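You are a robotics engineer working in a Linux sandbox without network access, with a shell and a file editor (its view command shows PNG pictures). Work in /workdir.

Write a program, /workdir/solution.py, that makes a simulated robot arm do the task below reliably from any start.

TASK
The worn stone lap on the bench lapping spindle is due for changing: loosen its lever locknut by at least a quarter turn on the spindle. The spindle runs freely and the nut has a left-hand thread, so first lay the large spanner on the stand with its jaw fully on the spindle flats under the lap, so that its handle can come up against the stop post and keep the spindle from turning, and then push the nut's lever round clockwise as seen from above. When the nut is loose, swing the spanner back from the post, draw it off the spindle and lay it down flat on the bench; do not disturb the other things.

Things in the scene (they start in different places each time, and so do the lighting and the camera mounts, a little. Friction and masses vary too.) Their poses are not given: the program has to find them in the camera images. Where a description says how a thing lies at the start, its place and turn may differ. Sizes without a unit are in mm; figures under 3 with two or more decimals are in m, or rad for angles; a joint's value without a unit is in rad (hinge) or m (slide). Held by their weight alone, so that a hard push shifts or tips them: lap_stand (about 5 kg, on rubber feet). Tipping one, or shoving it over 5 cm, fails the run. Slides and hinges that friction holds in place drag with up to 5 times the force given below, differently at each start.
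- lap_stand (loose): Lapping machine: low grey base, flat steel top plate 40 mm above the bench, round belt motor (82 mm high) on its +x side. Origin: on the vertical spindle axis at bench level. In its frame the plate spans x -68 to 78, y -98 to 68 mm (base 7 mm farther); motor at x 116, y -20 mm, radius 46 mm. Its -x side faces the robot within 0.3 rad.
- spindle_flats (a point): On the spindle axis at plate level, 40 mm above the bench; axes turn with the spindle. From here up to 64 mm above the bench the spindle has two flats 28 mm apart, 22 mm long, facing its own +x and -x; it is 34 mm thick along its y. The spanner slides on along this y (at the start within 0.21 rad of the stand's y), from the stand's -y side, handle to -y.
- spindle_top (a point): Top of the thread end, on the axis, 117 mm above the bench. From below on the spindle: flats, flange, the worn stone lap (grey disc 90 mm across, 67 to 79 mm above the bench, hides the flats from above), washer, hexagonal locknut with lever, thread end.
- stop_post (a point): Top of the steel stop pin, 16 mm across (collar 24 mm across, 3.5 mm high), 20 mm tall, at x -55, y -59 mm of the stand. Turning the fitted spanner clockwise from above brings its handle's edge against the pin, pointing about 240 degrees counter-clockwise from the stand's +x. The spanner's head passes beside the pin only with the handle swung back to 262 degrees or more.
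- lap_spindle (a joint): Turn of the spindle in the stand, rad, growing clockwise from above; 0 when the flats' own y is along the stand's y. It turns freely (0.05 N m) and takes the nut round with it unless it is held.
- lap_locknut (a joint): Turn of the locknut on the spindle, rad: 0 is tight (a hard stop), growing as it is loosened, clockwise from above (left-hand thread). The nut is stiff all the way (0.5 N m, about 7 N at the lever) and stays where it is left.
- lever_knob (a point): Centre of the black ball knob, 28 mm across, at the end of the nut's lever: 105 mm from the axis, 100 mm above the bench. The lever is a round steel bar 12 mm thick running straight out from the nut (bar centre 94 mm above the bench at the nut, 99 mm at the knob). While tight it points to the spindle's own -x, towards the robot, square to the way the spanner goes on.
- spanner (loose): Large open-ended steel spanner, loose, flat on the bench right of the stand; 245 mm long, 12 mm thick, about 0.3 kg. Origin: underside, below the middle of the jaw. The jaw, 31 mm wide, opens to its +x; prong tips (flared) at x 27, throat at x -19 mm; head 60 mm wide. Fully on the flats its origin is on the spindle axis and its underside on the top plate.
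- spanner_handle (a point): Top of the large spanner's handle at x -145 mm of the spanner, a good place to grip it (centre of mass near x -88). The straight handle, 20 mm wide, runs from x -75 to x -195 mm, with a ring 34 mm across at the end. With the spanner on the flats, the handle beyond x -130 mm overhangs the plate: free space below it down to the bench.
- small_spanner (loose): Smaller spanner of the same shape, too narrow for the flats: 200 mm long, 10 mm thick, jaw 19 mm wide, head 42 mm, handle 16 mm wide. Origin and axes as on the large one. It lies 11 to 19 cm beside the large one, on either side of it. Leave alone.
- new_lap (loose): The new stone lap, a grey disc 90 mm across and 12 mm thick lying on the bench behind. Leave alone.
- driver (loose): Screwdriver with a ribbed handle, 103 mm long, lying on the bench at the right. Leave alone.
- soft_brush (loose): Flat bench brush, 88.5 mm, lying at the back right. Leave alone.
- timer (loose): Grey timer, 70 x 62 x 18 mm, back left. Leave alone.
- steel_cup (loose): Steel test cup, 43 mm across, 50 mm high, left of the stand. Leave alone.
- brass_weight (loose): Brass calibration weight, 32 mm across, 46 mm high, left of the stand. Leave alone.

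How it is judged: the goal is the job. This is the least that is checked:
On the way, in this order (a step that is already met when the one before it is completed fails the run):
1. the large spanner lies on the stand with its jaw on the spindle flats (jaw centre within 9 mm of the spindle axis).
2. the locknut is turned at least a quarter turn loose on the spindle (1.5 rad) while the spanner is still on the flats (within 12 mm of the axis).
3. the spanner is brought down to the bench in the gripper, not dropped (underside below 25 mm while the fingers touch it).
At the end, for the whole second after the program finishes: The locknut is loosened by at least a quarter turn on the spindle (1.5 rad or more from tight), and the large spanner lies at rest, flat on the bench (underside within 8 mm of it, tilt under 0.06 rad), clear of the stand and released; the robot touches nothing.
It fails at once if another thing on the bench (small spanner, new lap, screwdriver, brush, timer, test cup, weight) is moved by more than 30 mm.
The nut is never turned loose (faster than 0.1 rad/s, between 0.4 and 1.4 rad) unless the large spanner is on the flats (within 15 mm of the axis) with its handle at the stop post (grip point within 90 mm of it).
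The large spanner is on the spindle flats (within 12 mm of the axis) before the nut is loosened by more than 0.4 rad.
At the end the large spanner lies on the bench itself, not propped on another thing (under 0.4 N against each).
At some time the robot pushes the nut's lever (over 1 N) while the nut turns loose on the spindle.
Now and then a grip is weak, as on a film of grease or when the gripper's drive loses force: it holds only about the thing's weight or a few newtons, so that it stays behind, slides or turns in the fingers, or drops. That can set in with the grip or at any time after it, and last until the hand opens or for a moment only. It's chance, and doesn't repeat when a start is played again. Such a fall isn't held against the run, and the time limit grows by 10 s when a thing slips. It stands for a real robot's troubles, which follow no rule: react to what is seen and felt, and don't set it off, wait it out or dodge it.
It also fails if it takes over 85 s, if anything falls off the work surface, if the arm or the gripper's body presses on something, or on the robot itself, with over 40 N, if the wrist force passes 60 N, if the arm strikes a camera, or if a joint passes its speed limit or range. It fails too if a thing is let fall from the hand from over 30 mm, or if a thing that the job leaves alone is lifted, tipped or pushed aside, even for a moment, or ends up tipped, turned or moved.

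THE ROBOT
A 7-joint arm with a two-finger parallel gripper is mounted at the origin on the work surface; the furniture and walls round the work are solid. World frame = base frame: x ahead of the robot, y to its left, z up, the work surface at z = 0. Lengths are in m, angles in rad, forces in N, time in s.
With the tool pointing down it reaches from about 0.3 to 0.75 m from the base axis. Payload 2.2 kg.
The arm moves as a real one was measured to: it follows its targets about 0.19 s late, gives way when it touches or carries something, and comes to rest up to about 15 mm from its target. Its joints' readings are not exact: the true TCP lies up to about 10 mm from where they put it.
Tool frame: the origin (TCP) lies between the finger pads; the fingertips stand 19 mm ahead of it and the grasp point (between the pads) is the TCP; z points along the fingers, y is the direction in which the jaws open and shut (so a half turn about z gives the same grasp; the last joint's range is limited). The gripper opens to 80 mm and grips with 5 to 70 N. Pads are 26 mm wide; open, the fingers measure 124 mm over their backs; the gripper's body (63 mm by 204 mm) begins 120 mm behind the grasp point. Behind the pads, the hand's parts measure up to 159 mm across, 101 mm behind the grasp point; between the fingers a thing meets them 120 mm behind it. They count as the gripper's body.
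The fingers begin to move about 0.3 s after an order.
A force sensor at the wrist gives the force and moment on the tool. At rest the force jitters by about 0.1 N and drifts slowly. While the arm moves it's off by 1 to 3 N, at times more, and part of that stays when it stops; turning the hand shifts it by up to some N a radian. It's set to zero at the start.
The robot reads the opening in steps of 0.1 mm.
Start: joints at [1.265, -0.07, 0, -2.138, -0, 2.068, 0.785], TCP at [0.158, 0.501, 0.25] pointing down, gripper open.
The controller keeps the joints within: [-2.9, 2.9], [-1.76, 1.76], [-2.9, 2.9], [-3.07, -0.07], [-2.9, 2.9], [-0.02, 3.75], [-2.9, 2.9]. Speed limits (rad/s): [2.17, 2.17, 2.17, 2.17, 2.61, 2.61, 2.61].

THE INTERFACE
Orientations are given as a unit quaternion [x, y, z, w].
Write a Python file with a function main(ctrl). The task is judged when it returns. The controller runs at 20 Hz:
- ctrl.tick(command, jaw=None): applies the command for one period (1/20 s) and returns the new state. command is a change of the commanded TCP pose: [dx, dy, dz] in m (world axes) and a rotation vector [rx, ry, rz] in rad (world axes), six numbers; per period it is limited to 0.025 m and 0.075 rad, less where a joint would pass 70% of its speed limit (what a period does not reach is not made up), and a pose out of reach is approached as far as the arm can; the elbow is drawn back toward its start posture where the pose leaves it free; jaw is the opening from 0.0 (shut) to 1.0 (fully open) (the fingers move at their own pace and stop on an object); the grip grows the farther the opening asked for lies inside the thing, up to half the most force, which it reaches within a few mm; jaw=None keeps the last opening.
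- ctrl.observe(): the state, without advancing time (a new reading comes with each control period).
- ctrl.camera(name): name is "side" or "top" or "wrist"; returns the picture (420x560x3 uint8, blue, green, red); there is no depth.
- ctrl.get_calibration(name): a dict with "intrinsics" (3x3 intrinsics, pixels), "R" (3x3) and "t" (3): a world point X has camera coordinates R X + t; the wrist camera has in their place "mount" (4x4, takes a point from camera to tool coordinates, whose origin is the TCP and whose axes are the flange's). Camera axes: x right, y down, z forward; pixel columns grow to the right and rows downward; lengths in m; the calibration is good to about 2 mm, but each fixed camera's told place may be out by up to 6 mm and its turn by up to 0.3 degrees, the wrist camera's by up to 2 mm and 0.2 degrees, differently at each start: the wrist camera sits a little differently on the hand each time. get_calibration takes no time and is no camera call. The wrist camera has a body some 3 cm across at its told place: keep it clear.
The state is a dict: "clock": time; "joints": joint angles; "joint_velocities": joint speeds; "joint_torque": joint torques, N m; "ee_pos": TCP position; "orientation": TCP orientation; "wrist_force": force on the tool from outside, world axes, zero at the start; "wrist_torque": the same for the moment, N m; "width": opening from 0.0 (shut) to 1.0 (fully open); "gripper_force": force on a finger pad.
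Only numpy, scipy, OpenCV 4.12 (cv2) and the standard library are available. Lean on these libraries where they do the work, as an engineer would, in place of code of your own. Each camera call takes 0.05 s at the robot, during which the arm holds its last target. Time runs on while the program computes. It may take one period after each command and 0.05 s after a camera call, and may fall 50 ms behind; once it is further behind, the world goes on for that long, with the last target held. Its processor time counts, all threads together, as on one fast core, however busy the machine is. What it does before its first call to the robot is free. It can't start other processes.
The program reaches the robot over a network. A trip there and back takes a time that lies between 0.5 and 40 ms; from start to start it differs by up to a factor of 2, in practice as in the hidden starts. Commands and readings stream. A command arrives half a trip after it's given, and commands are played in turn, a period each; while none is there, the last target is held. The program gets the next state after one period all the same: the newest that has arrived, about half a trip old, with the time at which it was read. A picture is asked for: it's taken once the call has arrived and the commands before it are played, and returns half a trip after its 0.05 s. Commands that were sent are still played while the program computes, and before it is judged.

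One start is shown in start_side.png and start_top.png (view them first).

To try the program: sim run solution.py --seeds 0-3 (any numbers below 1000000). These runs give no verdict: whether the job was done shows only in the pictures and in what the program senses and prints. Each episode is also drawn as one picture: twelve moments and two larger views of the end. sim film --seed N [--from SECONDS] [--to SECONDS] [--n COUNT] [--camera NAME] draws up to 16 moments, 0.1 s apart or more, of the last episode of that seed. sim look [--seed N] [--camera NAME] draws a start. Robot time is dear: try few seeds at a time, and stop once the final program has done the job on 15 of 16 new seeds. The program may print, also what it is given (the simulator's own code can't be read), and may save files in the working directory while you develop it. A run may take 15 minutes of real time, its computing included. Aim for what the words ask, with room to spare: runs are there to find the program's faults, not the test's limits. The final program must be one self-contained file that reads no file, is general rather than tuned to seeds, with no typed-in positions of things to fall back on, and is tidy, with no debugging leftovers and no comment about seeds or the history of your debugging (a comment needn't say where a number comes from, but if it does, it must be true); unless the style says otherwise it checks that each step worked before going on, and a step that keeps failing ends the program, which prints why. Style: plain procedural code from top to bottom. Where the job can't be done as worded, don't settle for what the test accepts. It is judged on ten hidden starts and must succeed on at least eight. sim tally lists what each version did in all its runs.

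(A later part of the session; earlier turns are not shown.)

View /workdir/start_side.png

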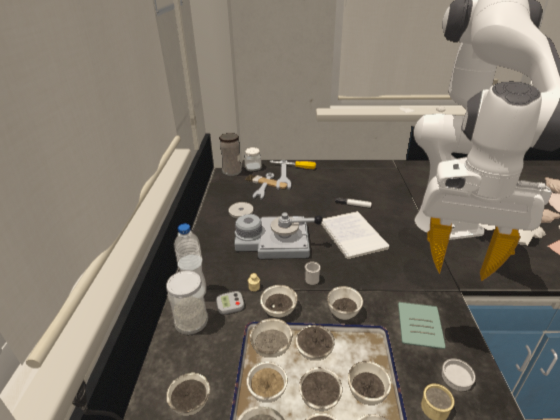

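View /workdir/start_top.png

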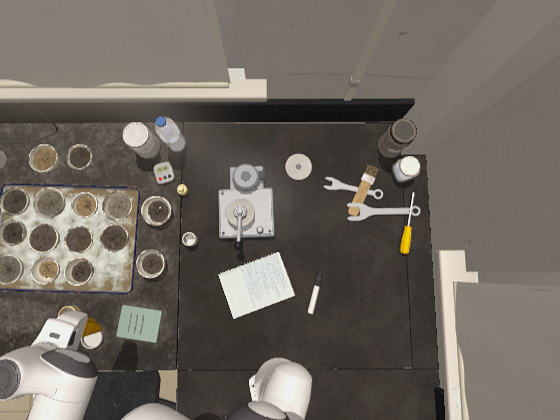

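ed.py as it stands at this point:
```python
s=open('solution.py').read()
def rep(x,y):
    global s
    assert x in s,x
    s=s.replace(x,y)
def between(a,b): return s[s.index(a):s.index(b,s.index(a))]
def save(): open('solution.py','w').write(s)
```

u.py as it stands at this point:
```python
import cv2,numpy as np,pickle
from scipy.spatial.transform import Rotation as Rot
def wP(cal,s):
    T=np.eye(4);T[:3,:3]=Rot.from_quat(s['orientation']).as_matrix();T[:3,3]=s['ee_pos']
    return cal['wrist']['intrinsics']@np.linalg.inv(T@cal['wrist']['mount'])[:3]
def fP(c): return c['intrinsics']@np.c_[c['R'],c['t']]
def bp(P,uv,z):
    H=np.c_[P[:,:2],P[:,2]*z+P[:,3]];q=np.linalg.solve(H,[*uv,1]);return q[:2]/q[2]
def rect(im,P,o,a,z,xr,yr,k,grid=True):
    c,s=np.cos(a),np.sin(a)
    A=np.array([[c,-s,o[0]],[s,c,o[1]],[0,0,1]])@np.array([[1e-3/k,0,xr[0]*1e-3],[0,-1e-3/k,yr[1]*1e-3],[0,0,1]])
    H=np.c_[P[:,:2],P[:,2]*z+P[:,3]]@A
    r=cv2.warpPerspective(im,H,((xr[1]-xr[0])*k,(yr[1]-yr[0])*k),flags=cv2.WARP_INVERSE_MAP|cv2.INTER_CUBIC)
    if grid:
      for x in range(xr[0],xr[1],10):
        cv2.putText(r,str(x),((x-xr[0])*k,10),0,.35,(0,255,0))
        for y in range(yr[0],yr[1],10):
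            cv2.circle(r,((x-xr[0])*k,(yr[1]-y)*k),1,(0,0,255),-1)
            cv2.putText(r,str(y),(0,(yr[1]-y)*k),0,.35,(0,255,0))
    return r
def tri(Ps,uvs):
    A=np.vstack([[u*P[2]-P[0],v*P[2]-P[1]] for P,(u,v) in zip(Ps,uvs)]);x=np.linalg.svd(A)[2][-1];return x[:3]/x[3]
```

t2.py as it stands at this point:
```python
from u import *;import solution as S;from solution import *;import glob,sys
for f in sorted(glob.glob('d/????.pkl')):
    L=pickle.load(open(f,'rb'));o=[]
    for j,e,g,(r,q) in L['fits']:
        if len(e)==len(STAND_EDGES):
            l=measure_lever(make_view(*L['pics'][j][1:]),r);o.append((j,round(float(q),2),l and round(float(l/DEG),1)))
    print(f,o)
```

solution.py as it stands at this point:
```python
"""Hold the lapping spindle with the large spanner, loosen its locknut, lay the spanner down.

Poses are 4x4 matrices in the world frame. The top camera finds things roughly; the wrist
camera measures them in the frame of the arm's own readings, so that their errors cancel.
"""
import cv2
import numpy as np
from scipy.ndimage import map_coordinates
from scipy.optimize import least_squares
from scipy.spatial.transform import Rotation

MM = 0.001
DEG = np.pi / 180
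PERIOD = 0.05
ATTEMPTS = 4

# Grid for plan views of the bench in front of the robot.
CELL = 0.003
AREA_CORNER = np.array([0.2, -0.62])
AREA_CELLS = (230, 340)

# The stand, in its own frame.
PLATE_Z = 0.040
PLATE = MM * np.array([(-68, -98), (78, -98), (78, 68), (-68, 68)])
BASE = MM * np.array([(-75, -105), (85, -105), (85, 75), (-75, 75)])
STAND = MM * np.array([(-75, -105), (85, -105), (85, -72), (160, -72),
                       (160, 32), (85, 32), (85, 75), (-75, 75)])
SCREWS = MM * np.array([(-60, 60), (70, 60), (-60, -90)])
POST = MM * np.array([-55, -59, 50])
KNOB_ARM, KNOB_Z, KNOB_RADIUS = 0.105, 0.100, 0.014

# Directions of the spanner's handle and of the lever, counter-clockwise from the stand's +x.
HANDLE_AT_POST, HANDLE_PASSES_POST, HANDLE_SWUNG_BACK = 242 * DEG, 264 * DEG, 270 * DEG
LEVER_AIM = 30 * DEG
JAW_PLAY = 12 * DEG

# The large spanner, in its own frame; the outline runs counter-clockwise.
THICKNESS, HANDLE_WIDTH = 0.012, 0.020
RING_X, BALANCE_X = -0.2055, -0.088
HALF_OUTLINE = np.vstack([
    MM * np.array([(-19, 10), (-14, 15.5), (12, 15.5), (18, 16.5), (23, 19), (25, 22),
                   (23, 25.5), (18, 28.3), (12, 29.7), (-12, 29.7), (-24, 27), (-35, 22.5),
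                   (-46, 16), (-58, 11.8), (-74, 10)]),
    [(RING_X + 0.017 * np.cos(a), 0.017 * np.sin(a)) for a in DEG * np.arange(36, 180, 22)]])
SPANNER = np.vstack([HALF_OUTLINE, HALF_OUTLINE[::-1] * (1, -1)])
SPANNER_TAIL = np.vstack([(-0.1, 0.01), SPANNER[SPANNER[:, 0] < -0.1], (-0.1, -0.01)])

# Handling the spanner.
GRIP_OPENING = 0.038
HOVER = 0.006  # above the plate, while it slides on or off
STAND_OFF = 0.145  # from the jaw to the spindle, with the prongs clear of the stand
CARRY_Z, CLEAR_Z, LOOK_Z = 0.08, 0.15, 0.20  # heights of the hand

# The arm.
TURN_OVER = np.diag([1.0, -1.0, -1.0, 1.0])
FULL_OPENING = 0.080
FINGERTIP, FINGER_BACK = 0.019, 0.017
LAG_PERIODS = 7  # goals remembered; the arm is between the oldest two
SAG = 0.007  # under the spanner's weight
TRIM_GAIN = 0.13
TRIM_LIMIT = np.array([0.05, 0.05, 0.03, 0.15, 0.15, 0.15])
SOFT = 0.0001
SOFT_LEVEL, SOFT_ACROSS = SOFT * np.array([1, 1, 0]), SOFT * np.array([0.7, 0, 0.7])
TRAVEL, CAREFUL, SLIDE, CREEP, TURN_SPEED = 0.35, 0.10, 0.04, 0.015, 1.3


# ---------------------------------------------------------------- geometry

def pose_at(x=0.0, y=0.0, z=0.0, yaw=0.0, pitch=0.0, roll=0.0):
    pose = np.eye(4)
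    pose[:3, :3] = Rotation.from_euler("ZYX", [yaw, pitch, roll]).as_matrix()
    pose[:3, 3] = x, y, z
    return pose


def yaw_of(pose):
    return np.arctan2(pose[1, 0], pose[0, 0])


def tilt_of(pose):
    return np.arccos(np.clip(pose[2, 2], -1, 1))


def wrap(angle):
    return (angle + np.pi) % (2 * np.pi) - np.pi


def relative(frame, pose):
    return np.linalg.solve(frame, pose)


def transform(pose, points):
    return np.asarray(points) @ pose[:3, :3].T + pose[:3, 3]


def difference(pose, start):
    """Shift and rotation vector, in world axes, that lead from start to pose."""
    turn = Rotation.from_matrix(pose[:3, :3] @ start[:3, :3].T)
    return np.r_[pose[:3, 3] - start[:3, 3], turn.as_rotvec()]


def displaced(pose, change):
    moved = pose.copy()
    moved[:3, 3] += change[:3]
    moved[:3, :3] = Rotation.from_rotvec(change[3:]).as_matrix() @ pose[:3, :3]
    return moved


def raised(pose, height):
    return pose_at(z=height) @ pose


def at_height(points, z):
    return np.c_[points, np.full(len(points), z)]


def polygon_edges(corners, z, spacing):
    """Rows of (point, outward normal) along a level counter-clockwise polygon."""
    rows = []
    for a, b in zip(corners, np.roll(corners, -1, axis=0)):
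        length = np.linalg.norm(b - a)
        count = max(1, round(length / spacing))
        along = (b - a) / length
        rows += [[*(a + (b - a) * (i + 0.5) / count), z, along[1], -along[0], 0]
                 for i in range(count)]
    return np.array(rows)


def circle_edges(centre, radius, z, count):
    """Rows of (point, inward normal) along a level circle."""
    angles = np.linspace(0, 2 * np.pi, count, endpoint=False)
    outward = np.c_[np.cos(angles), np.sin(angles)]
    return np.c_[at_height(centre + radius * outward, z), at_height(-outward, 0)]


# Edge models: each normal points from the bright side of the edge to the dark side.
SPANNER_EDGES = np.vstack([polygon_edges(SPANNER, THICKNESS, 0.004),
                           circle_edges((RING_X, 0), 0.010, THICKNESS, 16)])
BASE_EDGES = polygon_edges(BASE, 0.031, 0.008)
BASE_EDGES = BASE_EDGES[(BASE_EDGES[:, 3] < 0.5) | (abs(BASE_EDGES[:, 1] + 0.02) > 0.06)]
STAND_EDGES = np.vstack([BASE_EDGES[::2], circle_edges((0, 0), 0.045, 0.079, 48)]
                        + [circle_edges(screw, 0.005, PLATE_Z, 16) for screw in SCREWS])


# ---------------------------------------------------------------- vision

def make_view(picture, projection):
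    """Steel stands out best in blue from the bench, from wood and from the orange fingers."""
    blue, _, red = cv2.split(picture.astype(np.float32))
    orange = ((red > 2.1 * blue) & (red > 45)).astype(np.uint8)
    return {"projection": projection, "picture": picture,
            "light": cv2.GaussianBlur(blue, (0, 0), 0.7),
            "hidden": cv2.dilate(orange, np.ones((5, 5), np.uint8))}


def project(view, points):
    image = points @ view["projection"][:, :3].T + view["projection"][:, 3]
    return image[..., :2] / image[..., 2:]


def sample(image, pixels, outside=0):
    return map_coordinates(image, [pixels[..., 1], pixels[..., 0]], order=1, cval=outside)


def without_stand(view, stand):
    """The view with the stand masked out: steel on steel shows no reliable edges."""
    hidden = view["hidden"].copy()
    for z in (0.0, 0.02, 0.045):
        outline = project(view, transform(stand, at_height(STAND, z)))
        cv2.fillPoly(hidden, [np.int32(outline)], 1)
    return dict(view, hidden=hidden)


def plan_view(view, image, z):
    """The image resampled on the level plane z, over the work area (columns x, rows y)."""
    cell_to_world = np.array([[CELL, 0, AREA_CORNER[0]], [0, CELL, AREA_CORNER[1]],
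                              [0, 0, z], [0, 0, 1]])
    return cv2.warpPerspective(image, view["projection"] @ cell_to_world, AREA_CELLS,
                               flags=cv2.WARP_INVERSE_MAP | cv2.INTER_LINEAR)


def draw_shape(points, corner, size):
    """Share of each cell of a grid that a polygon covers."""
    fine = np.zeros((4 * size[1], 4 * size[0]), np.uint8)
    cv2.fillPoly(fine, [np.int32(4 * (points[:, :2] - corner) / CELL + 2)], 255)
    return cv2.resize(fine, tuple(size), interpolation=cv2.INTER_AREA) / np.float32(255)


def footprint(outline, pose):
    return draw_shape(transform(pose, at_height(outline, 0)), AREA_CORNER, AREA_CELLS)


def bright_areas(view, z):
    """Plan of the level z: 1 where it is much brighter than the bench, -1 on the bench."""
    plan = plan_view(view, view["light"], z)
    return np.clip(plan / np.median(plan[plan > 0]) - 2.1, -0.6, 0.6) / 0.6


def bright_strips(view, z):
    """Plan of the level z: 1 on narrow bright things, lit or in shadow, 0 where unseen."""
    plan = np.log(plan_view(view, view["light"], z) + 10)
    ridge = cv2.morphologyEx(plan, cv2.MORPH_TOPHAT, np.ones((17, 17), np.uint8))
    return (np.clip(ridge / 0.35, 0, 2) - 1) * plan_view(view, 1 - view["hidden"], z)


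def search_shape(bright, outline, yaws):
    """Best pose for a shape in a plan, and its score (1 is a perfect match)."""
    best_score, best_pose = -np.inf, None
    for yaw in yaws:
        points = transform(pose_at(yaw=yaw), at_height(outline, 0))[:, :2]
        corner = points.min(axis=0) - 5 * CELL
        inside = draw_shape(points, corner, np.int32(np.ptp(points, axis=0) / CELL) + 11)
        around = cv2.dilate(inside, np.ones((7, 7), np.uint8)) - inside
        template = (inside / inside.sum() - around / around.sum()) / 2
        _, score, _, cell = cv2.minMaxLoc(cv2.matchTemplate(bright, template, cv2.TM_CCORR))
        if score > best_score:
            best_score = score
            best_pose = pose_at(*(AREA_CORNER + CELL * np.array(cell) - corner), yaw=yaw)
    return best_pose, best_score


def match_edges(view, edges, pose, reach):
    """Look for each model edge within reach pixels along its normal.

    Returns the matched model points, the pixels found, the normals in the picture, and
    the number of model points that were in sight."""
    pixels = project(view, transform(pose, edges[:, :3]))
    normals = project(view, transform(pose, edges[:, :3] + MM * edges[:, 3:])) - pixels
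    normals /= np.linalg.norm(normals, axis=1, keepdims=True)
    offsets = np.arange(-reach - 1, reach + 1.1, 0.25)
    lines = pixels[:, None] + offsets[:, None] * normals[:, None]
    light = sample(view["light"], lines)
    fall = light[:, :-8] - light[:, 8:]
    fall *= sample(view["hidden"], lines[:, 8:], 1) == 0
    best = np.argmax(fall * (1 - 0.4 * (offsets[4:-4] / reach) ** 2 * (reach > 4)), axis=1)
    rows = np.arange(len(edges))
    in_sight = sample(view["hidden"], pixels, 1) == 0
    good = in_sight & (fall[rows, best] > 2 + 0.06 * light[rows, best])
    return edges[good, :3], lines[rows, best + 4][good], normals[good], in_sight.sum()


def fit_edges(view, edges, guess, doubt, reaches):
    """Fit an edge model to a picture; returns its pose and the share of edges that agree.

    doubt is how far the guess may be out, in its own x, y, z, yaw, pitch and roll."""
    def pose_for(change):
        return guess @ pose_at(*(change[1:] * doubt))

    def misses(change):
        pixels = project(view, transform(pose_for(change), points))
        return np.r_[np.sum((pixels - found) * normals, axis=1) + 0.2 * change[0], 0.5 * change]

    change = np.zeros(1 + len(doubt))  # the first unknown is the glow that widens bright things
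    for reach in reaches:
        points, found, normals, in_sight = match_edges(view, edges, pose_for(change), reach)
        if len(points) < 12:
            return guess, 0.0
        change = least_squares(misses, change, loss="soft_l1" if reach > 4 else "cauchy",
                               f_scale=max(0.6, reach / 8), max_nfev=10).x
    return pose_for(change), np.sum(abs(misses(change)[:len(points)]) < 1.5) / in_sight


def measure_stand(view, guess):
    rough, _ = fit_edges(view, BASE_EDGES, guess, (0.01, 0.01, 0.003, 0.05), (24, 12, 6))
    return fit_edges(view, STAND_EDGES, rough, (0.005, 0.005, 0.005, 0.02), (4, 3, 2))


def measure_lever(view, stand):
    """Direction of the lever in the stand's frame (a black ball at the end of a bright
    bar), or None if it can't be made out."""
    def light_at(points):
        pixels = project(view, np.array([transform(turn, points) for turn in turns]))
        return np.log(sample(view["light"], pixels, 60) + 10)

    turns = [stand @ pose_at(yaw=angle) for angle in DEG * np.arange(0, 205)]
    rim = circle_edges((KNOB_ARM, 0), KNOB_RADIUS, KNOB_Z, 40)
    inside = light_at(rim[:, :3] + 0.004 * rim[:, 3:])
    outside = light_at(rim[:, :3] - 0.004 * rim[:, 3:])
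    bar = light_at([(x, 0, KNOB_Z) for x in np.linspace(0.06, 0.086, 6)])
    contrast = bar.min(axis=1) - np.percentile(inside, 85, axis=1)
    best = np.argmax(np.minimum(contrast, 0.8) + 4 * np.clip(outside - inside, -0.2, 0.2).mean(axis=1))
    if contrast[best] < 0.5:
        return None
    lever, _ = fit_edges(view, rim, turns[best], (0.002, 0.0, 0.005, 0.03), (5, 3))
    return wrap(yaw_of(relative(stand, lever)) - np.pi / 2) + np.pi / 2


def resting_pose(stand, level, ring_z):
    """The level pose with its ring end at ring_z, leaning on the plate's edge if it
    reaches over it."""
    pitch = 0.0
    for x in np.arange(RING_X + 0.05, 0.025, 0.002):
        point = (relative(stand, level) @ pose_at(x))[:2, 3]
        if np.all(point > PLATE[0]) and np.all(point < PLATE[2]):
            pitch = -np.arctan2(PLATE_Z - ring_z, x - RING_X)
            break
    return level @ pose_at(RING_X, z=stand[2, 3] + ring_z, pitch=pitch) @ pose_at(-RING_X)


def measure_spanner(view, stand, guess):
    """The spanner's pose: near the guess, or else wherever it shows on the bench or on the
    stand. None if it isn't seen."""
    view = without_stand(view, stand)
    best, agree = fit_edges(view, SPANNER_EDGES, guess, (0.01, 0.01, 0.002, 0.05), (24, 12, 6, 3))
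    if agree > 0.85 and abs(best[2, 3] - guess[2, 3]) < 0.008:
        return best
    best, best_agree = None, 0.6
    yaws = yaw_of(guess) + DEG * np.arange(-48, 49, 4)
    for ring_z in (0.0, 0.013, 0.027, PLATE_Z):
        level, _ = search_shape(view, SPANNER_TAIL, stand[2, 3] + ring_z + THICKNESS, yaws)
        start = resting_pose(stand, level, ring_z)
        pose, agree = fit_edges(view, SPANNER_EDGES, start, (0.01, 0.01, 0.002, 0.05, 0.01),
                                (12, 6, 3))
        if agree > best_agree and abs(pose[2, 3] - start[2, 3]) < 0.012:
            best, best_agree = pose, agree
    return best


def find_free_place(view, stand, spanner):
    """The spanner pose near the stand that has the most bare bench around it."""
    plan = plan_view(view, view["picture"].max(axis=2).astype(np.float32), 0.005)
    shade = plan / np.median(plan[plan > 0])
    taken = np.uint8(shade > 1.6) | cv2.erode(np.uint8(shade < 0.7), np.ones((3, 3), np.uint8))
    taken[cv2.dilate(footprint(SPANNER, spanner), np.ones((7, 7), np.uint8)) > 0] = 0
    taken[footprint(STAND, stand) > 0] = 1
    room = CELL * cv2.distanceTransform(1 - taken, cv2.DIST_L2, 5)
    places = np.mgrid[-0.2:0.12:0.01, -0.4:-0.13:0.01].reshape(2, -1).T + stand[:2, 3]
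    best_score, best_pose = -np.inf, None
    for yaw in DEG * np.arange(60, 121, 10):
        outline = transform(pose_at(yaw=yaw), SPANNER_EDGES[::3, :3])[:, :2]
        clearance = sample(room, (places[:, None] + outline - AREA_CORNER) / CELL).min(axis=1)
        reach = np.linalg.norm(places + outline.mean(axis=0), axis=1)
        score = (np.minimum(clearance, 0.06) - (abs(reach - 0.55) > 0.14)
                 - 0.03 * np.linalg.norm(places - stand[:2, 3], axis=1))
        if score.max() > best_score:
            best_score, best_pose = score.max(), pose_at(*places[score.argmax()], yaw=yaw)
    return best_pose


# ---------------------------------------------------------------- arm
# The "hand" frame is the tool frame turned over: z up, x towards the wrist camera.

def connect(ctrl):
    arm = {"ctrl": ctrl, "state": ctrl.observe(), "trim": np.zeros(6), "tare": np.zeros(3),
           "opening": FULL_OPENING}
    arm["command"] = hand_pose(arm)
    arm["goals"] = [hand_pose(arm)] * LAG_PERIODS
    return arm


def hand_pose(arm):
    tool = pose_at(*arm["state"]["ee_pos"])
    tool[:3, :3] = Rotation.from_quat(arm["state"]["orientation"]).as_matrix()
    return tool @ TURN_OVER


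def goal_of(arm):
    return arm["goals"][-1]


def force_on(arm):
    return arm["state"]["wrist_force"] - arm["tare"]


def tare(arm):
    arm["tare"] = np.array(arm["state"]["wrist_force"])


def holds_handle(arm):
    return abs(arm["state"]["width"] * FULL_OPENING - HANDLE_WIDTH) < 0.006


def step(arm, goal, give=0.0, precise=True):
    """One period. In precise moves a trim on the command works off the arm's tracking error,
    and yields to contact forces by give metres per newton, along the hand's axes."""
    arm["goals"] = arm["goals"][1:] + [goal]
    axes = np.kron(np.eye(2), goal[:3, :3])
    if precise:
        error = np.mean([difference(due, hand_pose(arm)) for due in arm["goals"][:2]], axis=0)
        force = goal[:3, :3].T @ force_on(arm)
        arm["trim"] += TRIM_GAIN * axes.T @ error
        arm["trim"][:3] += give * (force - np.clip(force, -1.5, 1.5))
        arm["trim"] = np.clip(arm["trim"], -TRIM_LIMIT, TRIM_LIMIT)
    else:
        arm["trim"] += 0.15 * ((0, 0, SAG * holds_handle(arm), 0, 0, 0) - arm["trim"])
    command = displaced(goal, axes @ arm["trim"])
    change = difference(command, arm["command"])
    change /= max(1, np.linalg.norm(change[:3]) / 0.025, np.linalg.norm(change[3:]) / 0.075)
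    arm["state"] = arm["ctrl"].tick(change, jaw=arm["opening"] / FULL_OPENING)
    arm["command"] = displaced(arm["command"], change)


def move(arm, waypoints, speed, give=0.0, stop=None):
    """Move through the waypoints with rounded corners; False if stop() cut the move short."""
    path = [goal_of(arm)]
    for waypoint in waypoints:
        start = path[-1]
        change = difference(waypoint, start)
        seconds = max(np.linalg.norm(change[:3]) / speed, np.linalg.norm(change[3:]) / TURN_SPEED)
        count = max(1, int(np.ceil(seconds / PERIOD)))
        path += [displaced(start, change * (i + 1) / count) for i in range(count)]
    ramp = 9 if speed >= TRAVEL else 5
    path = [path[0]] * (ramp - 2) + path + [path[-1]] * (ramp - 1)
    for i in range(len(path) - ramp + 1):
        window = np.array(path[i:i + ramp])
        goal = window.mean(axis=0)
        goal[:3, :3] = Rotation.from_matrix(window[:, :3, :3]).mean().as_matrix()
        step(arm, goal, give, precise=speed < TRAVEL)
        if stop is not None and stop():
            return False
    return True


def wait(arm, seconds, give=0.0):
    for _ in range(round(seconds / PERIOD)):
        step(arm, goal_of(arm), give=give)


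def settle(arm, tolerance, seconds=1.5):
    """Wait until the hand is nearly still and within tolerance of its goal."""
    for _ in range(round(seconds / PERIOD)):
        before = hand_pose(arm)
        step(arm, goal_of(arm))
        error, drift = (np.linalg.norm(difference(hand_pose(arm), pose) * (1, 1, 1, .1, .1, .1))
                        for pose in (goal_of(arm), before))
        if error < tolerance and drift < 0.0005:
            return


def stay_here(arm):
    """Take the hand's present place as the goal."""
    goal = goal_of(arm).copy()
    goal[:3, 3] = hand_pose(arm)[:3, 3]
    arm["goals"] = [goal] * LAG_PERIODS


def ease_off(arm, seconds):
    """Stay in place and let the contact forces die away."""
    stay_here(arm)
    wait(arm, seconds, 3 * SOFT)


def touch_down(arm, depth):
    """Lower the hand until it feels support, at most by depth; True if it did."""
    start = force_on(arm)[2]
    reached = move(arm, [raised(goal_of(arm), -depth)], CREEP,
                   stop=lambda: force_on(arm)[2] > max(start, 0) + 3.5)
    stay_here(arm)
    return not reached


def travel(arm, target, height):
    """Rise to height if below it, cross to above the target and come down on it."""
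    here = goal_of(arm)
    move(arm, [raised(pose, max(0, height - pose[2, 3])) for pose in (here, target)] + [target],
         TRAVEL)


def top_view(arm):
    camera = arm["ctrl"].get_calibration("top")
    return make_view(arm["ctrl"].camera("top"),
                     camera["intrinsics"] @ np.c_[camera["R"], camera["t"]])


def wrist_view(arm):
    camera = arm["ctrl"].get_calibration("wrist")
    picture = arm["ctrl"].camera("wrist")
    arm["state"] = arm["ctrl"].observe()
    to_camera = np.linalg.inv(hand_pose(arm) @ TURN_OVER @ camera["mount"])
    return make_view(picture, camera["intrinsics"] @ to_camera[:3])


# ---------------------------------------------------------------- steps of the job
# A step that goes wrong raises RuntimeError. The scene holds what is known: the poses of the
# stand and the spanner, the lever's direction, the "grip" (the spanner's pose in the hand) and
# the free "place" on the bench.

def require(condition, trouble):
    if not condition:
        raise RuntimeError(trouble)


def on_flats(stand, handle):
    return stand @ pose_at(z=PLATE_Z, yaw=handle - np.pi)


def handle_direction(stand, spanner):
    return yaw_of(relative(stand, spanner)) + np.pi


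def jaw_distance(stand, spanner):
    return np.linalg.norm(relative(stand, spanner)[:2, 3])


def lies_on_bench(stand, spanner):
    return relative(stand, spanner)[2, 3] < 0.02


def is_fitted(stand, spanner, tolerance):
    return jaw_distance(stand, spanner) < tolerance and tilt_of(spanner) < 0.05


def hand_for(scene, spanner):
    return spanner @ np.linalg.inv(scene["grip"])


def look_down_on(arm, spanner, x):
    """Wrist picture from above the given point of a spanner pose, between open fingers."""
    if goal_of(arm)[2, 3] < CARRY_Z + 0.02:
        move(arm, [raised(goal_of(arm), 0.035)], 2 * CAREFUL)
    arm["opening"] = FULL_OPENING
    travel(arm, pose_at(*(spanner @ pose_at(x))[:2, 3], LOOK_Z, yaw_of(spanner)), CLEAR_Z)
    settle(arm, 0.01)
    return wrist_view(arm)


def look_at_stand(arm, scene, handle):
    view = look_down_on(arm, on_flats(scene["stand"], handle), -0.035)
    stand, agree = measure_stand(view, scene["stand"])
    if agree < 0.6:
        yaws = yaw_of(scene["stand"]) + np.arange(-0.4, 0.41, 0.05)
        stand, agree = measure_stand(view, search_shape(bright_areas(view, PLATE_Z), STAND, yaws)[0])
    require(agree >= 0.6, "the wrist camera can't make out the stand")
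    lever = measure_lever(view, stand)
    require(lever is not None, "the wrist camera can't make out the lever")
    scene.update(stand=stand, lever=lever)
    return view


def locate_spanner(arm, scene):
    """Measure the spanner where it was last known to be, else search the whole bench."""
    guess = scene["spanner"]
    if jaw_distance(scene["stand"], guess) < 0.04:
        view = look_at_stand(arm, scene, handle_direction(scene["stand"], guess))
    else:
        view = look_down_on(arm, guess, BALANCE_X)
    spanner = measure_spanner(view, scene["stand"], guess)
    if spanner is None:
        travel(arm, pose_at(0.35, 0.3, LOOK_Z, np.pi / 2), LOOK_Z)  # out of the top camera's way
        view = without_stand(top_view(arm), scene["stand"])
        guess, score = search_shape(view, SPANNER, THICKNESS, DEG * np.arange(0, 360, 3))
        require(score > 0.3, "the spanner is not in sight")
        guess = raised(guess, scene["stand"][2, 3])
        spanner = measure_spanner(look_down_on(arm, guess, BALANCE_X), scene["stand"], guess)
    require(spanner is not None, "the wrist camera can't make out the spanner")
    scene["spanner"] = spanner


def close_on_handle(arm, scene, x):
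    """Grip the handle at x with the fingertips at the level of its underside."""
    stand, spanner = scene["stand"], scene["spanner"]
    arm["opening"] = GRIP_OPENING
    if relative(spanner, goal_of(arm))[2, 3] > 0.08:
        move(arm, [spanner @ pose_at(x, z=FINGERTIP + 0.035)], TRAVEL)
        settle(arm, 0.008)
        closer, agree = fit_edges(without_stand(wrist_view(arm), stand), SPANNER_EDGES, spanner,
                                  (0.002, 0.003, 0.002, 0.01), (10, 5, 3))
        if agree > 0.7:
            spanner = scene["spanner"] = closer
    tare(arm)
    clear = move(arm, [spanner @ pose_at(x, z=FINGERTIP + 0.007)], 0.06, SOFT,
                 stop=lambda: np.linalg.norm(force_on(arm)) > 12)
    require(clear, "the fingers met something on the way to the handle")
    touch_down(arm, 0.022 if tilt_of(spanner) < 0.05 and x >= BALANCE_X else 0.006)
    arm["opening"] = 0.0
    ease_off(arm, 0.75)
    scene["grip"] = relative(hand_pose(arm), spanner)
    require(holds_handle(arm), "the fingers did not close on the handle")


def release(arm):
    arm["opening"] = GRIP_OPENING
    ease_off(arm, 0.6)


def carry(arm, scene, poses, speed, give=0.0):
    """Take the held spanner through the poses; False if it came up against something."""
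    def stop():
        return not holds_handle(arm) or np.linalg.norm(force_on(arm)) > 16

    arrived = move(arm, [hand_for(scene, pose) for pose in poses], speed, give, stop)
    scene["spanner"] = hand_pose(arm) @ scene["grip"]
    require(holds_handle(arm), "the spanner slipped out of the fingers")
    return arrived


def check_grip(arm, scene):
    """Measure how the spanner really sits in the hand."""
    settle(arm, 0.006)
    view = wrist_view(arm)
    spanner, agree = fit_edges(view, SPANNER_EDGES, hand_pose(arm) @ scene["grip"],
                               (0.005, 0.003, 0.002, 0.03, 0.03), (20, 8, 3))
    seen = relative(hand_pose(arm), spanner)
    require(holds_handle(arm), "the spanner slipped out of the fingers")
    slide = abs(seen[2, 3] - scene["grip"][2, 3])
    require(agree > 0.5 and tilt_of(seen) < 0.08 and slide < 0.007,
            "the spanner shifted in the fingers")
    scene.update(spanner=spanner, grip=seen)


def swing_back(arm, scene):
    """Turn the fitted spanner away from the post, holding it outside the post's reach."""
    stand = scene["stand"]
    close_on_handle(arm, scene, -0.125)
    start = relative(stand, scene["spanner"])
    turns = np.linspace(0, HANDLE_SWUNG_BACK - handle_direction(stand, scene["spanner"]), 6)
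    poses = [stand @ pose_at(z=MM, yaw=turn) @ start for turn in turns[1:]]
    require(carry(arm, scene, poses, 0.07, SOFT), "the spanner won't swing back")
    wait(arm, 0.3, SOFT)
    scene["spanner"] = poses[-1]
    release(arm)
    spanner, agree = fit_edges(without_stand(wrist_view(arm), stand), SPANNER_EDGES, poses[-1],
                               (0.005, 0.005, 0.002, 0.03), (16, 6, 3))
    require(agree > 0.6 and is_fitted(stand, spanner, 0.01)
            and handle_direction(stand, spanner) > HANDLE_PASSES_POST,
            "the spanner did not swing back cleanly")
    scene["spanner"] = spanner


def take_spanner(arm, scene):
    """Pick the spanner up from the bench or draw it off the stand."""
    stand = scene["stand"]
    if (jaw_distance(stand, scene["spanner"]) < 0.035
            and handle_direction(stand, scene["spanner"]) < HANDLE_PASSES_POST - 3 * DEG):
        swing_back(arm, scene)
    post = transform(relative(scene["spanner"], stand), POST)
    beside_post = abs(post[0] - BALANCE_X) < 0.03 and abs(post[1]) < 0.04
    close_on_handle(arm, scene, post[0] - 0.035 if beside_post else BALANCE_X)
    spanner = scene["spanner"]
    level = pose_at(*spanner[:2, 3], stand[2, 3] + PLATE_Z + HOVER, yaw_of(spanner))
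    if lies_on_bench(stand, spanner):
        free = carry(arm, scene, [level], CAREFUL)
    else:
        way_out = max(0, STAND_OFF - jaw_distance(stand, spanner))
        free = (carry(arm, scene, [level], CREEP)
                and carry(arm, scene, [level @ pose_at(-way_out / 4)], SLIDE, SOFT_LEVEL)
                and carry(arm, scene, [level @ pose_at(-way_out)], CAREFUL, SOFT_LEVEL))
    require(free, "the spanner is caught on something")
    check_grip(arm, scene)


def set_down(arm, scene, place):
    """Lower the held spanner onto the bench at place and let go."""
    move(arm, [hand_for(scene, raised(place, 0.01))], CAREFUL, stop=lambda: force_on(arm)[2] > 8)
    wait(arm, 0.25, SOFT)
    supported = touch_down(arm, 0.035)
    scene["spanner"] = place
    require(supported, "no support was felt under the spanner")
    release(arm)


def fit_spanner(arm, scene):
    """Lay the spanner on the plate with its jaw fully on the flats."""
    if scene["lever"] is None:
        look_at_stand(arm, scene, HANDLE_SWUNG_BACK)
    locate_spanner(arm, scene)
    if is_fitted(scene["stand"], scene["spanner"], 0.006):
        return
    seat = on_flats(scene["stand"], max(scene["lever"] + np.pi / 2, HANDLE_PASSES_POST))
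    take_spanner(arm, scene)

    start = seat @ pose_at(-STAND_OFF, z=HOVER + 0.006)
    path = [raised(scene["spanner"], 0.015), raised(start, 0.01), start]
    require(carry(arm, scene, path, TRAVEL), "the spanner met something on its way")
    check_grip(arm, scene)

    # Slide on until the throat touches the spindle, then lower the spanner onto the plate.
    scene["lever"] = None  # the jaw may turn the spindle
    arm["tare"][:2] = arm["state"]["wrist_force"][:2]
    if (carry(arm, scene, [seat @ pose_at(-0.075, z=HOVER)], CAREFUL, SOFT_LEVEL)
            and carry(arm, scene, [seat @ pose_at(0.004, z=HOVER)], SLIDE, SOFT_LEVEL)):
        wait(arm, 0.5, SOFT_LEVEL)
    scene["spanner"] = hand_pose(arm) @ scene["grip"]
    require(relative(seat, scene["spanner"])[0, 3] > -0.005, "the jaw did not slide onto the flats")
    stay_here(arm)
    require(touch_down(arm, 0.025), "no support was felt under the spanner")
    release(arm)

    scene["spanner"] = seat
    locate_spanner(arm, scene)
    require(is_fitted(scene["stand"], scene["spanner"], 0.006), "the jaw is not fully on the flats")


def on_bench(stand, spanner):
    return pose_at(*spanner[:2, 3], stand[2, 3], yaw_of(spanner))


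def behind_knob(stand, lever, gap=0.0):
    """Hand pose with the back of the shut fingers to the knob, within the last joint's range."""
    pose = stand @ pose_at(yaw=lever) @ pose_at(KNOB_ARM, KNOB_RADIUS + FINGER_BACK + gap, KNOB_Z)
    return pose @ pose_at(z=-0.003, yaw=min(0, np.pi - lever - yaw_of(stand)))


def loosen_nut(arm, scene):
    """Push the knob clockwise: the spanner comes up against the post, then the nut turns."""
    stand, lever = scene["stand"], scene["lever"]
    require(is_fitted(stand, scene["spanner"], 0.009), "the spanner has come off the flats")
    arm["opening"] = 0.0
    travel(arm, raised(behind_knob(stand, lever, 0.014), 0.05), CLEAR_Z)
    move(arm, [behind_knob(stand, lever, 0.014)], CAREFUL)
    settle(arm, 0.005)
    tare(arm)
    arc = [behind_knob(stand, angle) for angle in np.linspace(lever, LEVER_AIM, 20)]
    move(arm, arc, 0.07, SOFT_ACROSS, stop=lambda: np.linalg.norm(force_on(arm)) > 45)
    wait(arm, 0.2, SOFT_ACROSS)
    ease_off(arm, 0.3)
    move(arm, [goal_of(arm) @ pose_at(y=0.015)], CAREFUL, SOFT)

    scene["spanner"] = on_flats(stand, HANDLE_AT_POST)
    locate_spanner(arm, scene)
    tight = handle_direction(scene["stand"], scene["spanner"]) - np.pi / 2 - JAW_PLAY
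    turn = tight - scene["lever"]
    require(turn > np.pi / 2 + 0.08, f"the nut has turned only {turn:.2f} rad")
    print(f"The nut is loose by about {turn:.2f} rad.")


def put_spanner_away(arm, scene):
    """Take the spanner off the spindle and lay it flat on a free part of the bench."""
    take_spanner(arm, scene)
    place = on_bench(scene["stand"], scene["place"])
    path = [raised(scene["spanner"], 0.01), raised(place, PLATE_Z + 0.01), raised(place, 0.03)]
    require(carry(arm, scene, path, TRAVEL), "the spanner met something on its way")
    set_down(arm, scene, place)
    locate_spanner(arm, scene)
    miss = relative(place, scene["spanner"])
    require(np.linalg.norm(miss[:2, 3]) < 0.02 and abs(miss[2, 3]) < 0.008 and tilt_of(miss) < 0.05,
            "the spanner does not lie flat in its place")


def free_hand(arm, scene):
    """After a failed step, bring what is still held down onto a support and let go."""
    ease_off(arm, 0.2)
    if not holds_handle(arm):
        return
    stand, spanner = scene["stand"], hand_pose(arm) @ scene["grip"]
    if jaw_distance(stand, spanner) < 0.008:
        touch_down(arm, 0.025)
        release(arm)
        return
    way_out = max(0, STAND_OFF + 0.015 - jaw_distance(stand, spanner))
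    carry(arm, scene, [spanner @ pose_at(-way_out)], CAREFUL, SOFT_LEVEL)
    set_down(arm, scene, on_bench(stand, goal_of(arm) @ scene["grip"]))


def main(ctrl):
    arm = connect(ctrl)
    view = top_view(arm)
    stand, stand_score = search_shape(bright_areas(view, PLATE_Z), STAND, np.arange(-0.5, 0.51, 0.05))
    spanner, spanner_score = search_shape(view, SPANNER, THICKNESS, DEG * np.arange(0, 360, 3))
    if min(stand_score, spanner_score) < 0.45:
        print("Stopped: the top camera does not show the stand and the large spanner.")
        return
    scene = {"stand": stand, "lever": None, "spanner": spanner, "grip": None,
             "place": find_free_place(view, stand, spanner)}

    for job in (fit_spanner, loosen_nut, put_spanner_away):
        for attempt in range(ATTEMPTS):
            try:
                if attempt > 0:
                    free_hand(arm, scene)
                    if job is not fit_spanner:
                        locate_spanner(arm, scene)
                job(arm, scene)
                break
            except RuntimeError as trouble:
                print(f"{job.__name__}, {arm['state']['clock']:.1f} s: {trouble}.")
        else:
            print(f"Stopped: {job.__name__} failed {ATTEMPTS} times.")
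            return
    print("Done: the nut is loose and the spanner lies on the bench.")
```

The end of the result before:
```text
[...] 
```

```bash
cd /workdir; python3 - <<'E'
from ed import *
rep("[(-19, 10), (-14, 15.5)","[(-18, 10), (-13.5, 15.5)"); rep("(-35, 22.5)","(-35, 23.3)")
rep(between("PLATE = MM","BASE = MM"),"")
rep("PLATE_Z = 0.040","PLATE_Z, LAP_UNDERSIDE, LAP_RADIUS = 0.040, 0.066, 0.045")
rep("circle_edges((0, 0), 0.045,","circle_edges((0, 0), LAP_RADIUS,")
rep(between("def resting_pose","    room = CELL"),'''def on_bench(stand, spanner):
    return pose_at(*spanner[:2, 3], stand[2, 3], yaw_of(spanner))


def resting_pose(stand, spanner):
    """How the spanner must lie if let go there: on the bench, on the plate, or tipped over
    the plate's edge until its ring meets the bench or its prongs meet the lap."""
    flat = on_bench(stand, spanner @ pose_at(RING_X)) @ pose_at(-RING_X)
    outline = transform(relative(stand, flat), SPANNER_EDGES[:, :3])[:, :2]
    over = np.all((outline > BASE[0] + 0.004) & (outline < BASE[2] - 0.004), axis=1)
    if not over.any():
        return flat
    pivot = SPANNER_EDGES[over, 0].min()
    slope = 0.0 if pivot < BALANCE_X else PLATE_Z / (pivot - SPANNER[:, 0].min())
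    if np.linalg.norm(outline, axis=1).min() < LAP_RADIUS:
        slope = min(slope, (LAP_UNDERSIDE - PLATE_Z - THICKNESS) / (SPANNER[:, 0].max() - pivot))
    return flat @ pose_at(pivot, z=PLATE_Z, pitch=-np.arcsin(slope)) @ pose_at(-pivot)


def measure_spanner(view, stand, guess):
    """The pose of the spanner at rest near the guess, or None if it isn't seen there."""
    for reaches in ((24, 12, 6), (8, 4), (4, 3)):
        guess = resting_pose(stand, guess)
        height_doubt = 0.002 if guess[2, 3] < stand[2, 3] + 0.02 else 0.0
        guess, agree = fit_edges(view, SPANNER_EDGES, guess, (0.01, 0.01, height_doubt, 0.05),
                                 reaches)
    ring = SPANNER_EDGES[SPANNER_EDGES[:, 0] < RING_X + 0.012]
    _, ring_agrees = fit_edges(view, ring, guess, (0.0,), (3,))
    level = abs(guess[2, 3] - resting_pose(stand, guess)[2, 3]) < 0.015
    return guess if agree > 0.65 and ring_agrees > 0.5 and level else None


def search_spanner(view, scene, yaws):
    """Rough pose of the spanner, found by its tail among what was not there at the start."""
    bright = bright_strips(view, scene["stand"][2, 3] + THICKNESS + 0.005)
    bright[cv2.dilate(scene["clutter"], np.ones((7, 7), np.uint8)) > 0] = 0
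    spanner, score = search_shape(bright, SPANNER, yaws)
    return spanner if score > 0.6 else search_shape(bright, SPANNER_TAIL, yaws)[0]


def map_clutter(view, stand, spanner):
    """Plan of everything on the bench except the large spanner."""
    plan = plan_view(view, view["picture"].max(axis=2).astype(np.float32), 0.005)
    taken = np.uint8(plan > 1.7 * np.median(plan[plan > 0]))
    taken[cv2.dilate(footprint(SPANNER, spanner), np.ones((7, 7), np.uint8)) > 0] = 0
    taken[footprint(STAND, stand) > 0] = 1
    return taken


def find_free_place(view, stand, clutter):
    """The spanner pose near the stand that has the most bare bench around it."""
    plan = plan_view(view, view["light"], 0.005)
    dark = cv2.erode(np.uint8(plan < 0.75 * np.median(plan[plan > 0])), np.ones((3, 3), np.uint8))
    taken = clutter | dark
''')
rep('''def on_bench(stand, spanner):
    return pose_at(*spanner[:2, 3], stand[2, 3], yaw_of(spanner))


def behind''',"def behind")
rep(between("def locate_spanner","def close_on_handle"),'''def locate_spanner(arm, scene):
    """Measure the spanner where it was last known to be, else search around, else everywhere."""
    guess = scene["spanner"]
    if jaw_distance(scene["stand"], guess) < 0.02:
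        view = look_at_stand(arm, scene, handle_direction(scene["stand"], guess))
    else:
        view = look_down_on(arm, guess, BALANCE_X)
    stand = scene["stand"]
    view = without_stand(view, stand)
    spanner = measure_spanner(view, stand, guess)
    if spanner is None:
        guess = search_spanner(view, scene, yaw_of(guess) + DEG * np.arange(-60, 61, 3))
        spanner = measure_spanner(view, stand, guess)
    if spanner is None:
        travel(arm, pose_at(0.35, 0.3, LOOK_Z, np.pi / 2), LOOK_Z)  # out of the top camera's way
        guess = search_spanner(top_view(arm), scene, DEG * np.arange(-30, 181, 3))
        view = without_stand(look_down_on(arm, guess, -0.12), stand)
        guess = search_spanner(view, scene, yaw_of(guess) + DEG * np.arange(-12, 13, 3))
        spanner = measure_spanner(view, stand, guess)
    if not (spanner is None or lies_on_bench(stand, spanner) or is_fitted(stand, spanner, 0.006)):
        # Seen from above its ring, a tipped spanner's place hardly depends on its slope.
        view = without_stand(look_down_on(arm, spanner, RING_X), stand)
        spanner = measure_spanner(view, stand, spanner)
    require(spanner is not None, "the cameras can't make out the spanner")
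    scene["spanner"] = spanner


''')
rep("return jaw_distance(stand, spanner) < tolerance and","return jaw_distance(stand, spanner @ pose_at(-0.002)) < tolerance and")
rep('''def is_fitted(stand, spanner, tolerance):
''','''def is_fitted(stand, spanner, tolerance):
    """Level, and within tolerance of having its throat against the spindle."""
''')
rep('''                                  (0.002, 0.003, 0.002, 0.01), (10, 5, 3))
        if agree > 0.7:''','''                                  (0.002, 0.003, 0.002 * lies_on_bench(stand, spanner), 0.01),
                                  (10, 5, 3))
        if agree > 0.65:''')
rep("z=FINGERTIP + 0.007)], 0.06","z=FINGERTIP + 0.005)], 0.06")
rep('''    touch_down(arm, 0.022 if tilt_of(spanner) < 0.05 and x >= BALANCE_X else 0.006)
''','''    settle(arm, 0.003, 0.8)
    if tilt_of(spanner) > 0.05:
        touch_down(arm, 0.005)
    elif x >= BALANCE_X:  # the bench or the plate is under the fingertips
        touch_down(arm, 0.022)
''')
rep("(0.005, 0.005, 0.002, 0.03), (16, 6, 3))","(0.005, 0.005, 0.0, 0.03), (16, 6, 3))")
rep("spanner_score = search_shape(view, SPANNER, THICKNESS, DEG * np.arange(0, 360, 3))","""spanner_score = search_shape(bright_areas(view, THICKNESS), SPANNER,
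                                          DEG * np.arange(0, 360, 3))""")
rep("stand_score = search_shape(bright_areas(view, PLATE_Z), STAND, np","stand_score = search_shape(bright_areas(view, PLATE_Z), STAND,\n                                      np")
rep('''    scene = {"stand"''','''    clutter = map_clutter(view, stand, spanner)
    scene = {"stand"''')
rep('''"place": find_free_place(view, stand, spanner)''','''"clutter": clutter, "place": find_free_place(view, stand, clutter)''')
rep('''        stand, agree = measure_stand(view, search_shape(bright_areas(view, PLATE_Z), STAND, yaws)[0])''','''        guess, _ = search_shape(bright_areas(view, PLATE_Z), STAND, yaws)
        stand, agree = measure_stand(view, guess)''')
save()
E
cat > t4.py <<'E'
from u import *;from solution import *;import glob,sys
np.set_printoptions(precision=1,suppress=True,linewidth=200)
def pv(p): return None if p is None else np.r_[relative(st,p)[:3,3]*1e3,Rotation.from_matrix(relative(st,p)[:3,:3]).as_euler('ZYX',degrees=True)[:2]].round(1)
for f in sorted(glob.glob('d/????.pkl')):
    L=pickle.load(open(f,'rb'));seen=set();v=make_view(*L['pics'][0][1:])
    st,_=search_shape(bright_areas(v,.04),STAND,np.arange(-.5,.5,.05));sp,_=search_shape(bright_areas(v,.012),SPANNER,DEG*np.arange(0,180,3));cl=map_clutter(v,st,sp)
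    for j,e,g,(r,q) in L['fits']:
        if len(e)==len(STAND_EDGES): st=r
        if len(e)>170 and q>.75 and j not in seen and tilt_of(r)<1e-4:
            seen.add(j);v=without_stand(make_view(*L['pics'][j][1:]),st)
            s=search_spanner(v,{'stand':st,'clutter':cl},yaw_of(g)+DEG*np.arange(-60,61,3))
            print(f,j,pv(measure_spanner(v,st,g)),pv(s),pv(measure_spanner(v,st,s)))
E
python3 t4.py
```

```text
d/b4d2.pkl 2 [ 180.3 -294.5   -2.9  102.     0. ] [ 180.1 -292.    -5.7  101.2    0. ] [ 180.3 -294.5   -2.9  102.     0. ]
d/b4d2.pkl 3 [ 181.  -292.2   -0.   102.1    0. ] [ 180.  -291.8   -5.7  102.     0. ] [ 181.  -292.2    0.   102.1    0. ]
d/b4d2.pkl 6 [ 1.1  2.8 40.  86.2  0. ] [ -4.8 -25.7  -5.6  87.1   0. ] [ 1.1  2.8 40.  86.2  0. ]
d/b4d2.pkl 9 [ 1.4  3.  40.  86.   0. ] [ -5.1 -25.4  -5.5  87.1   0. ] [ 1.4  3.  40.  86.   0. ]
d/b4d2.pkl 12 [ 1.3  3.  40.  86.   0. ] [ -5.2 -25.4  -5.6  87.1   0. ] [ 1.2  3.  40.  86.   0. ]
d/b4d2.pkl 15 [ 1.2  3.  40.  86.   0. ] [ -5.1 -25.4  -5.6  87.1   0. ] [ 1.2  2.9 40.  86.   0. ]
d/baab.pkl 2 [-111.9 -406.5   -1.4   69.4    0. ] [-109.1 -405.    -4.4   68.3    0. ] [-111.9 -406.5   -1.3   69.4    0. ]
d/baab.pkl 3 [-109.8 -404.9   -0.3   69.4    0. ] [-104.9 -396.1   -4.4   69.4    0. ] [-109.8 -404.9   -0.4   69.4    0. ]
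d/baab.pkl 6 [-0.9  0.5 40.  93.6  0. ] [ -2.1 -29.6  -4.   94.1   0. ] [-0.9  0.5 40.  93.6  0. ]
d/baab.pkl 7 [ 0.2  0.6 40.  62.8  0. ] [-13.2 -29.   -4.3  61.9   0. ] [ 0.2  0.6 40.  62.8  0. ]
d/baab.pkl 8 [ 3.3  1.7 40.  62.8  0. ] [ -5.2 -27.   -4.3  59.7   0. ] None
d/baab.pkl 9 [ 3.3  1.3 40.  86.4  0. ] [ -5.9 -35.5  -4.3  87.    0. ] [  2.7 -16.2  50.6  85.7  -7.4]
d/baab.pkl 11 [  10.1 -186.8   -2.7   57.3    0. ] [  10.2 -187.3   -4.3   57.2    0. ] [  10.1 -186.8   -2.7   57.3    0. ]
d/c990.pkl 2 [  58.9 -357.7    0.4   88.     0. ] [  63.2 -353.1   -2.8   86.6    0. ] [  58.9 -357.7    0.4   88.     0. ]
d/c990.pkl 3 [  59.2 -357.3    0.9   88.     0. ] [  60.6 -310.    -2.8   88.     0. ] None
```

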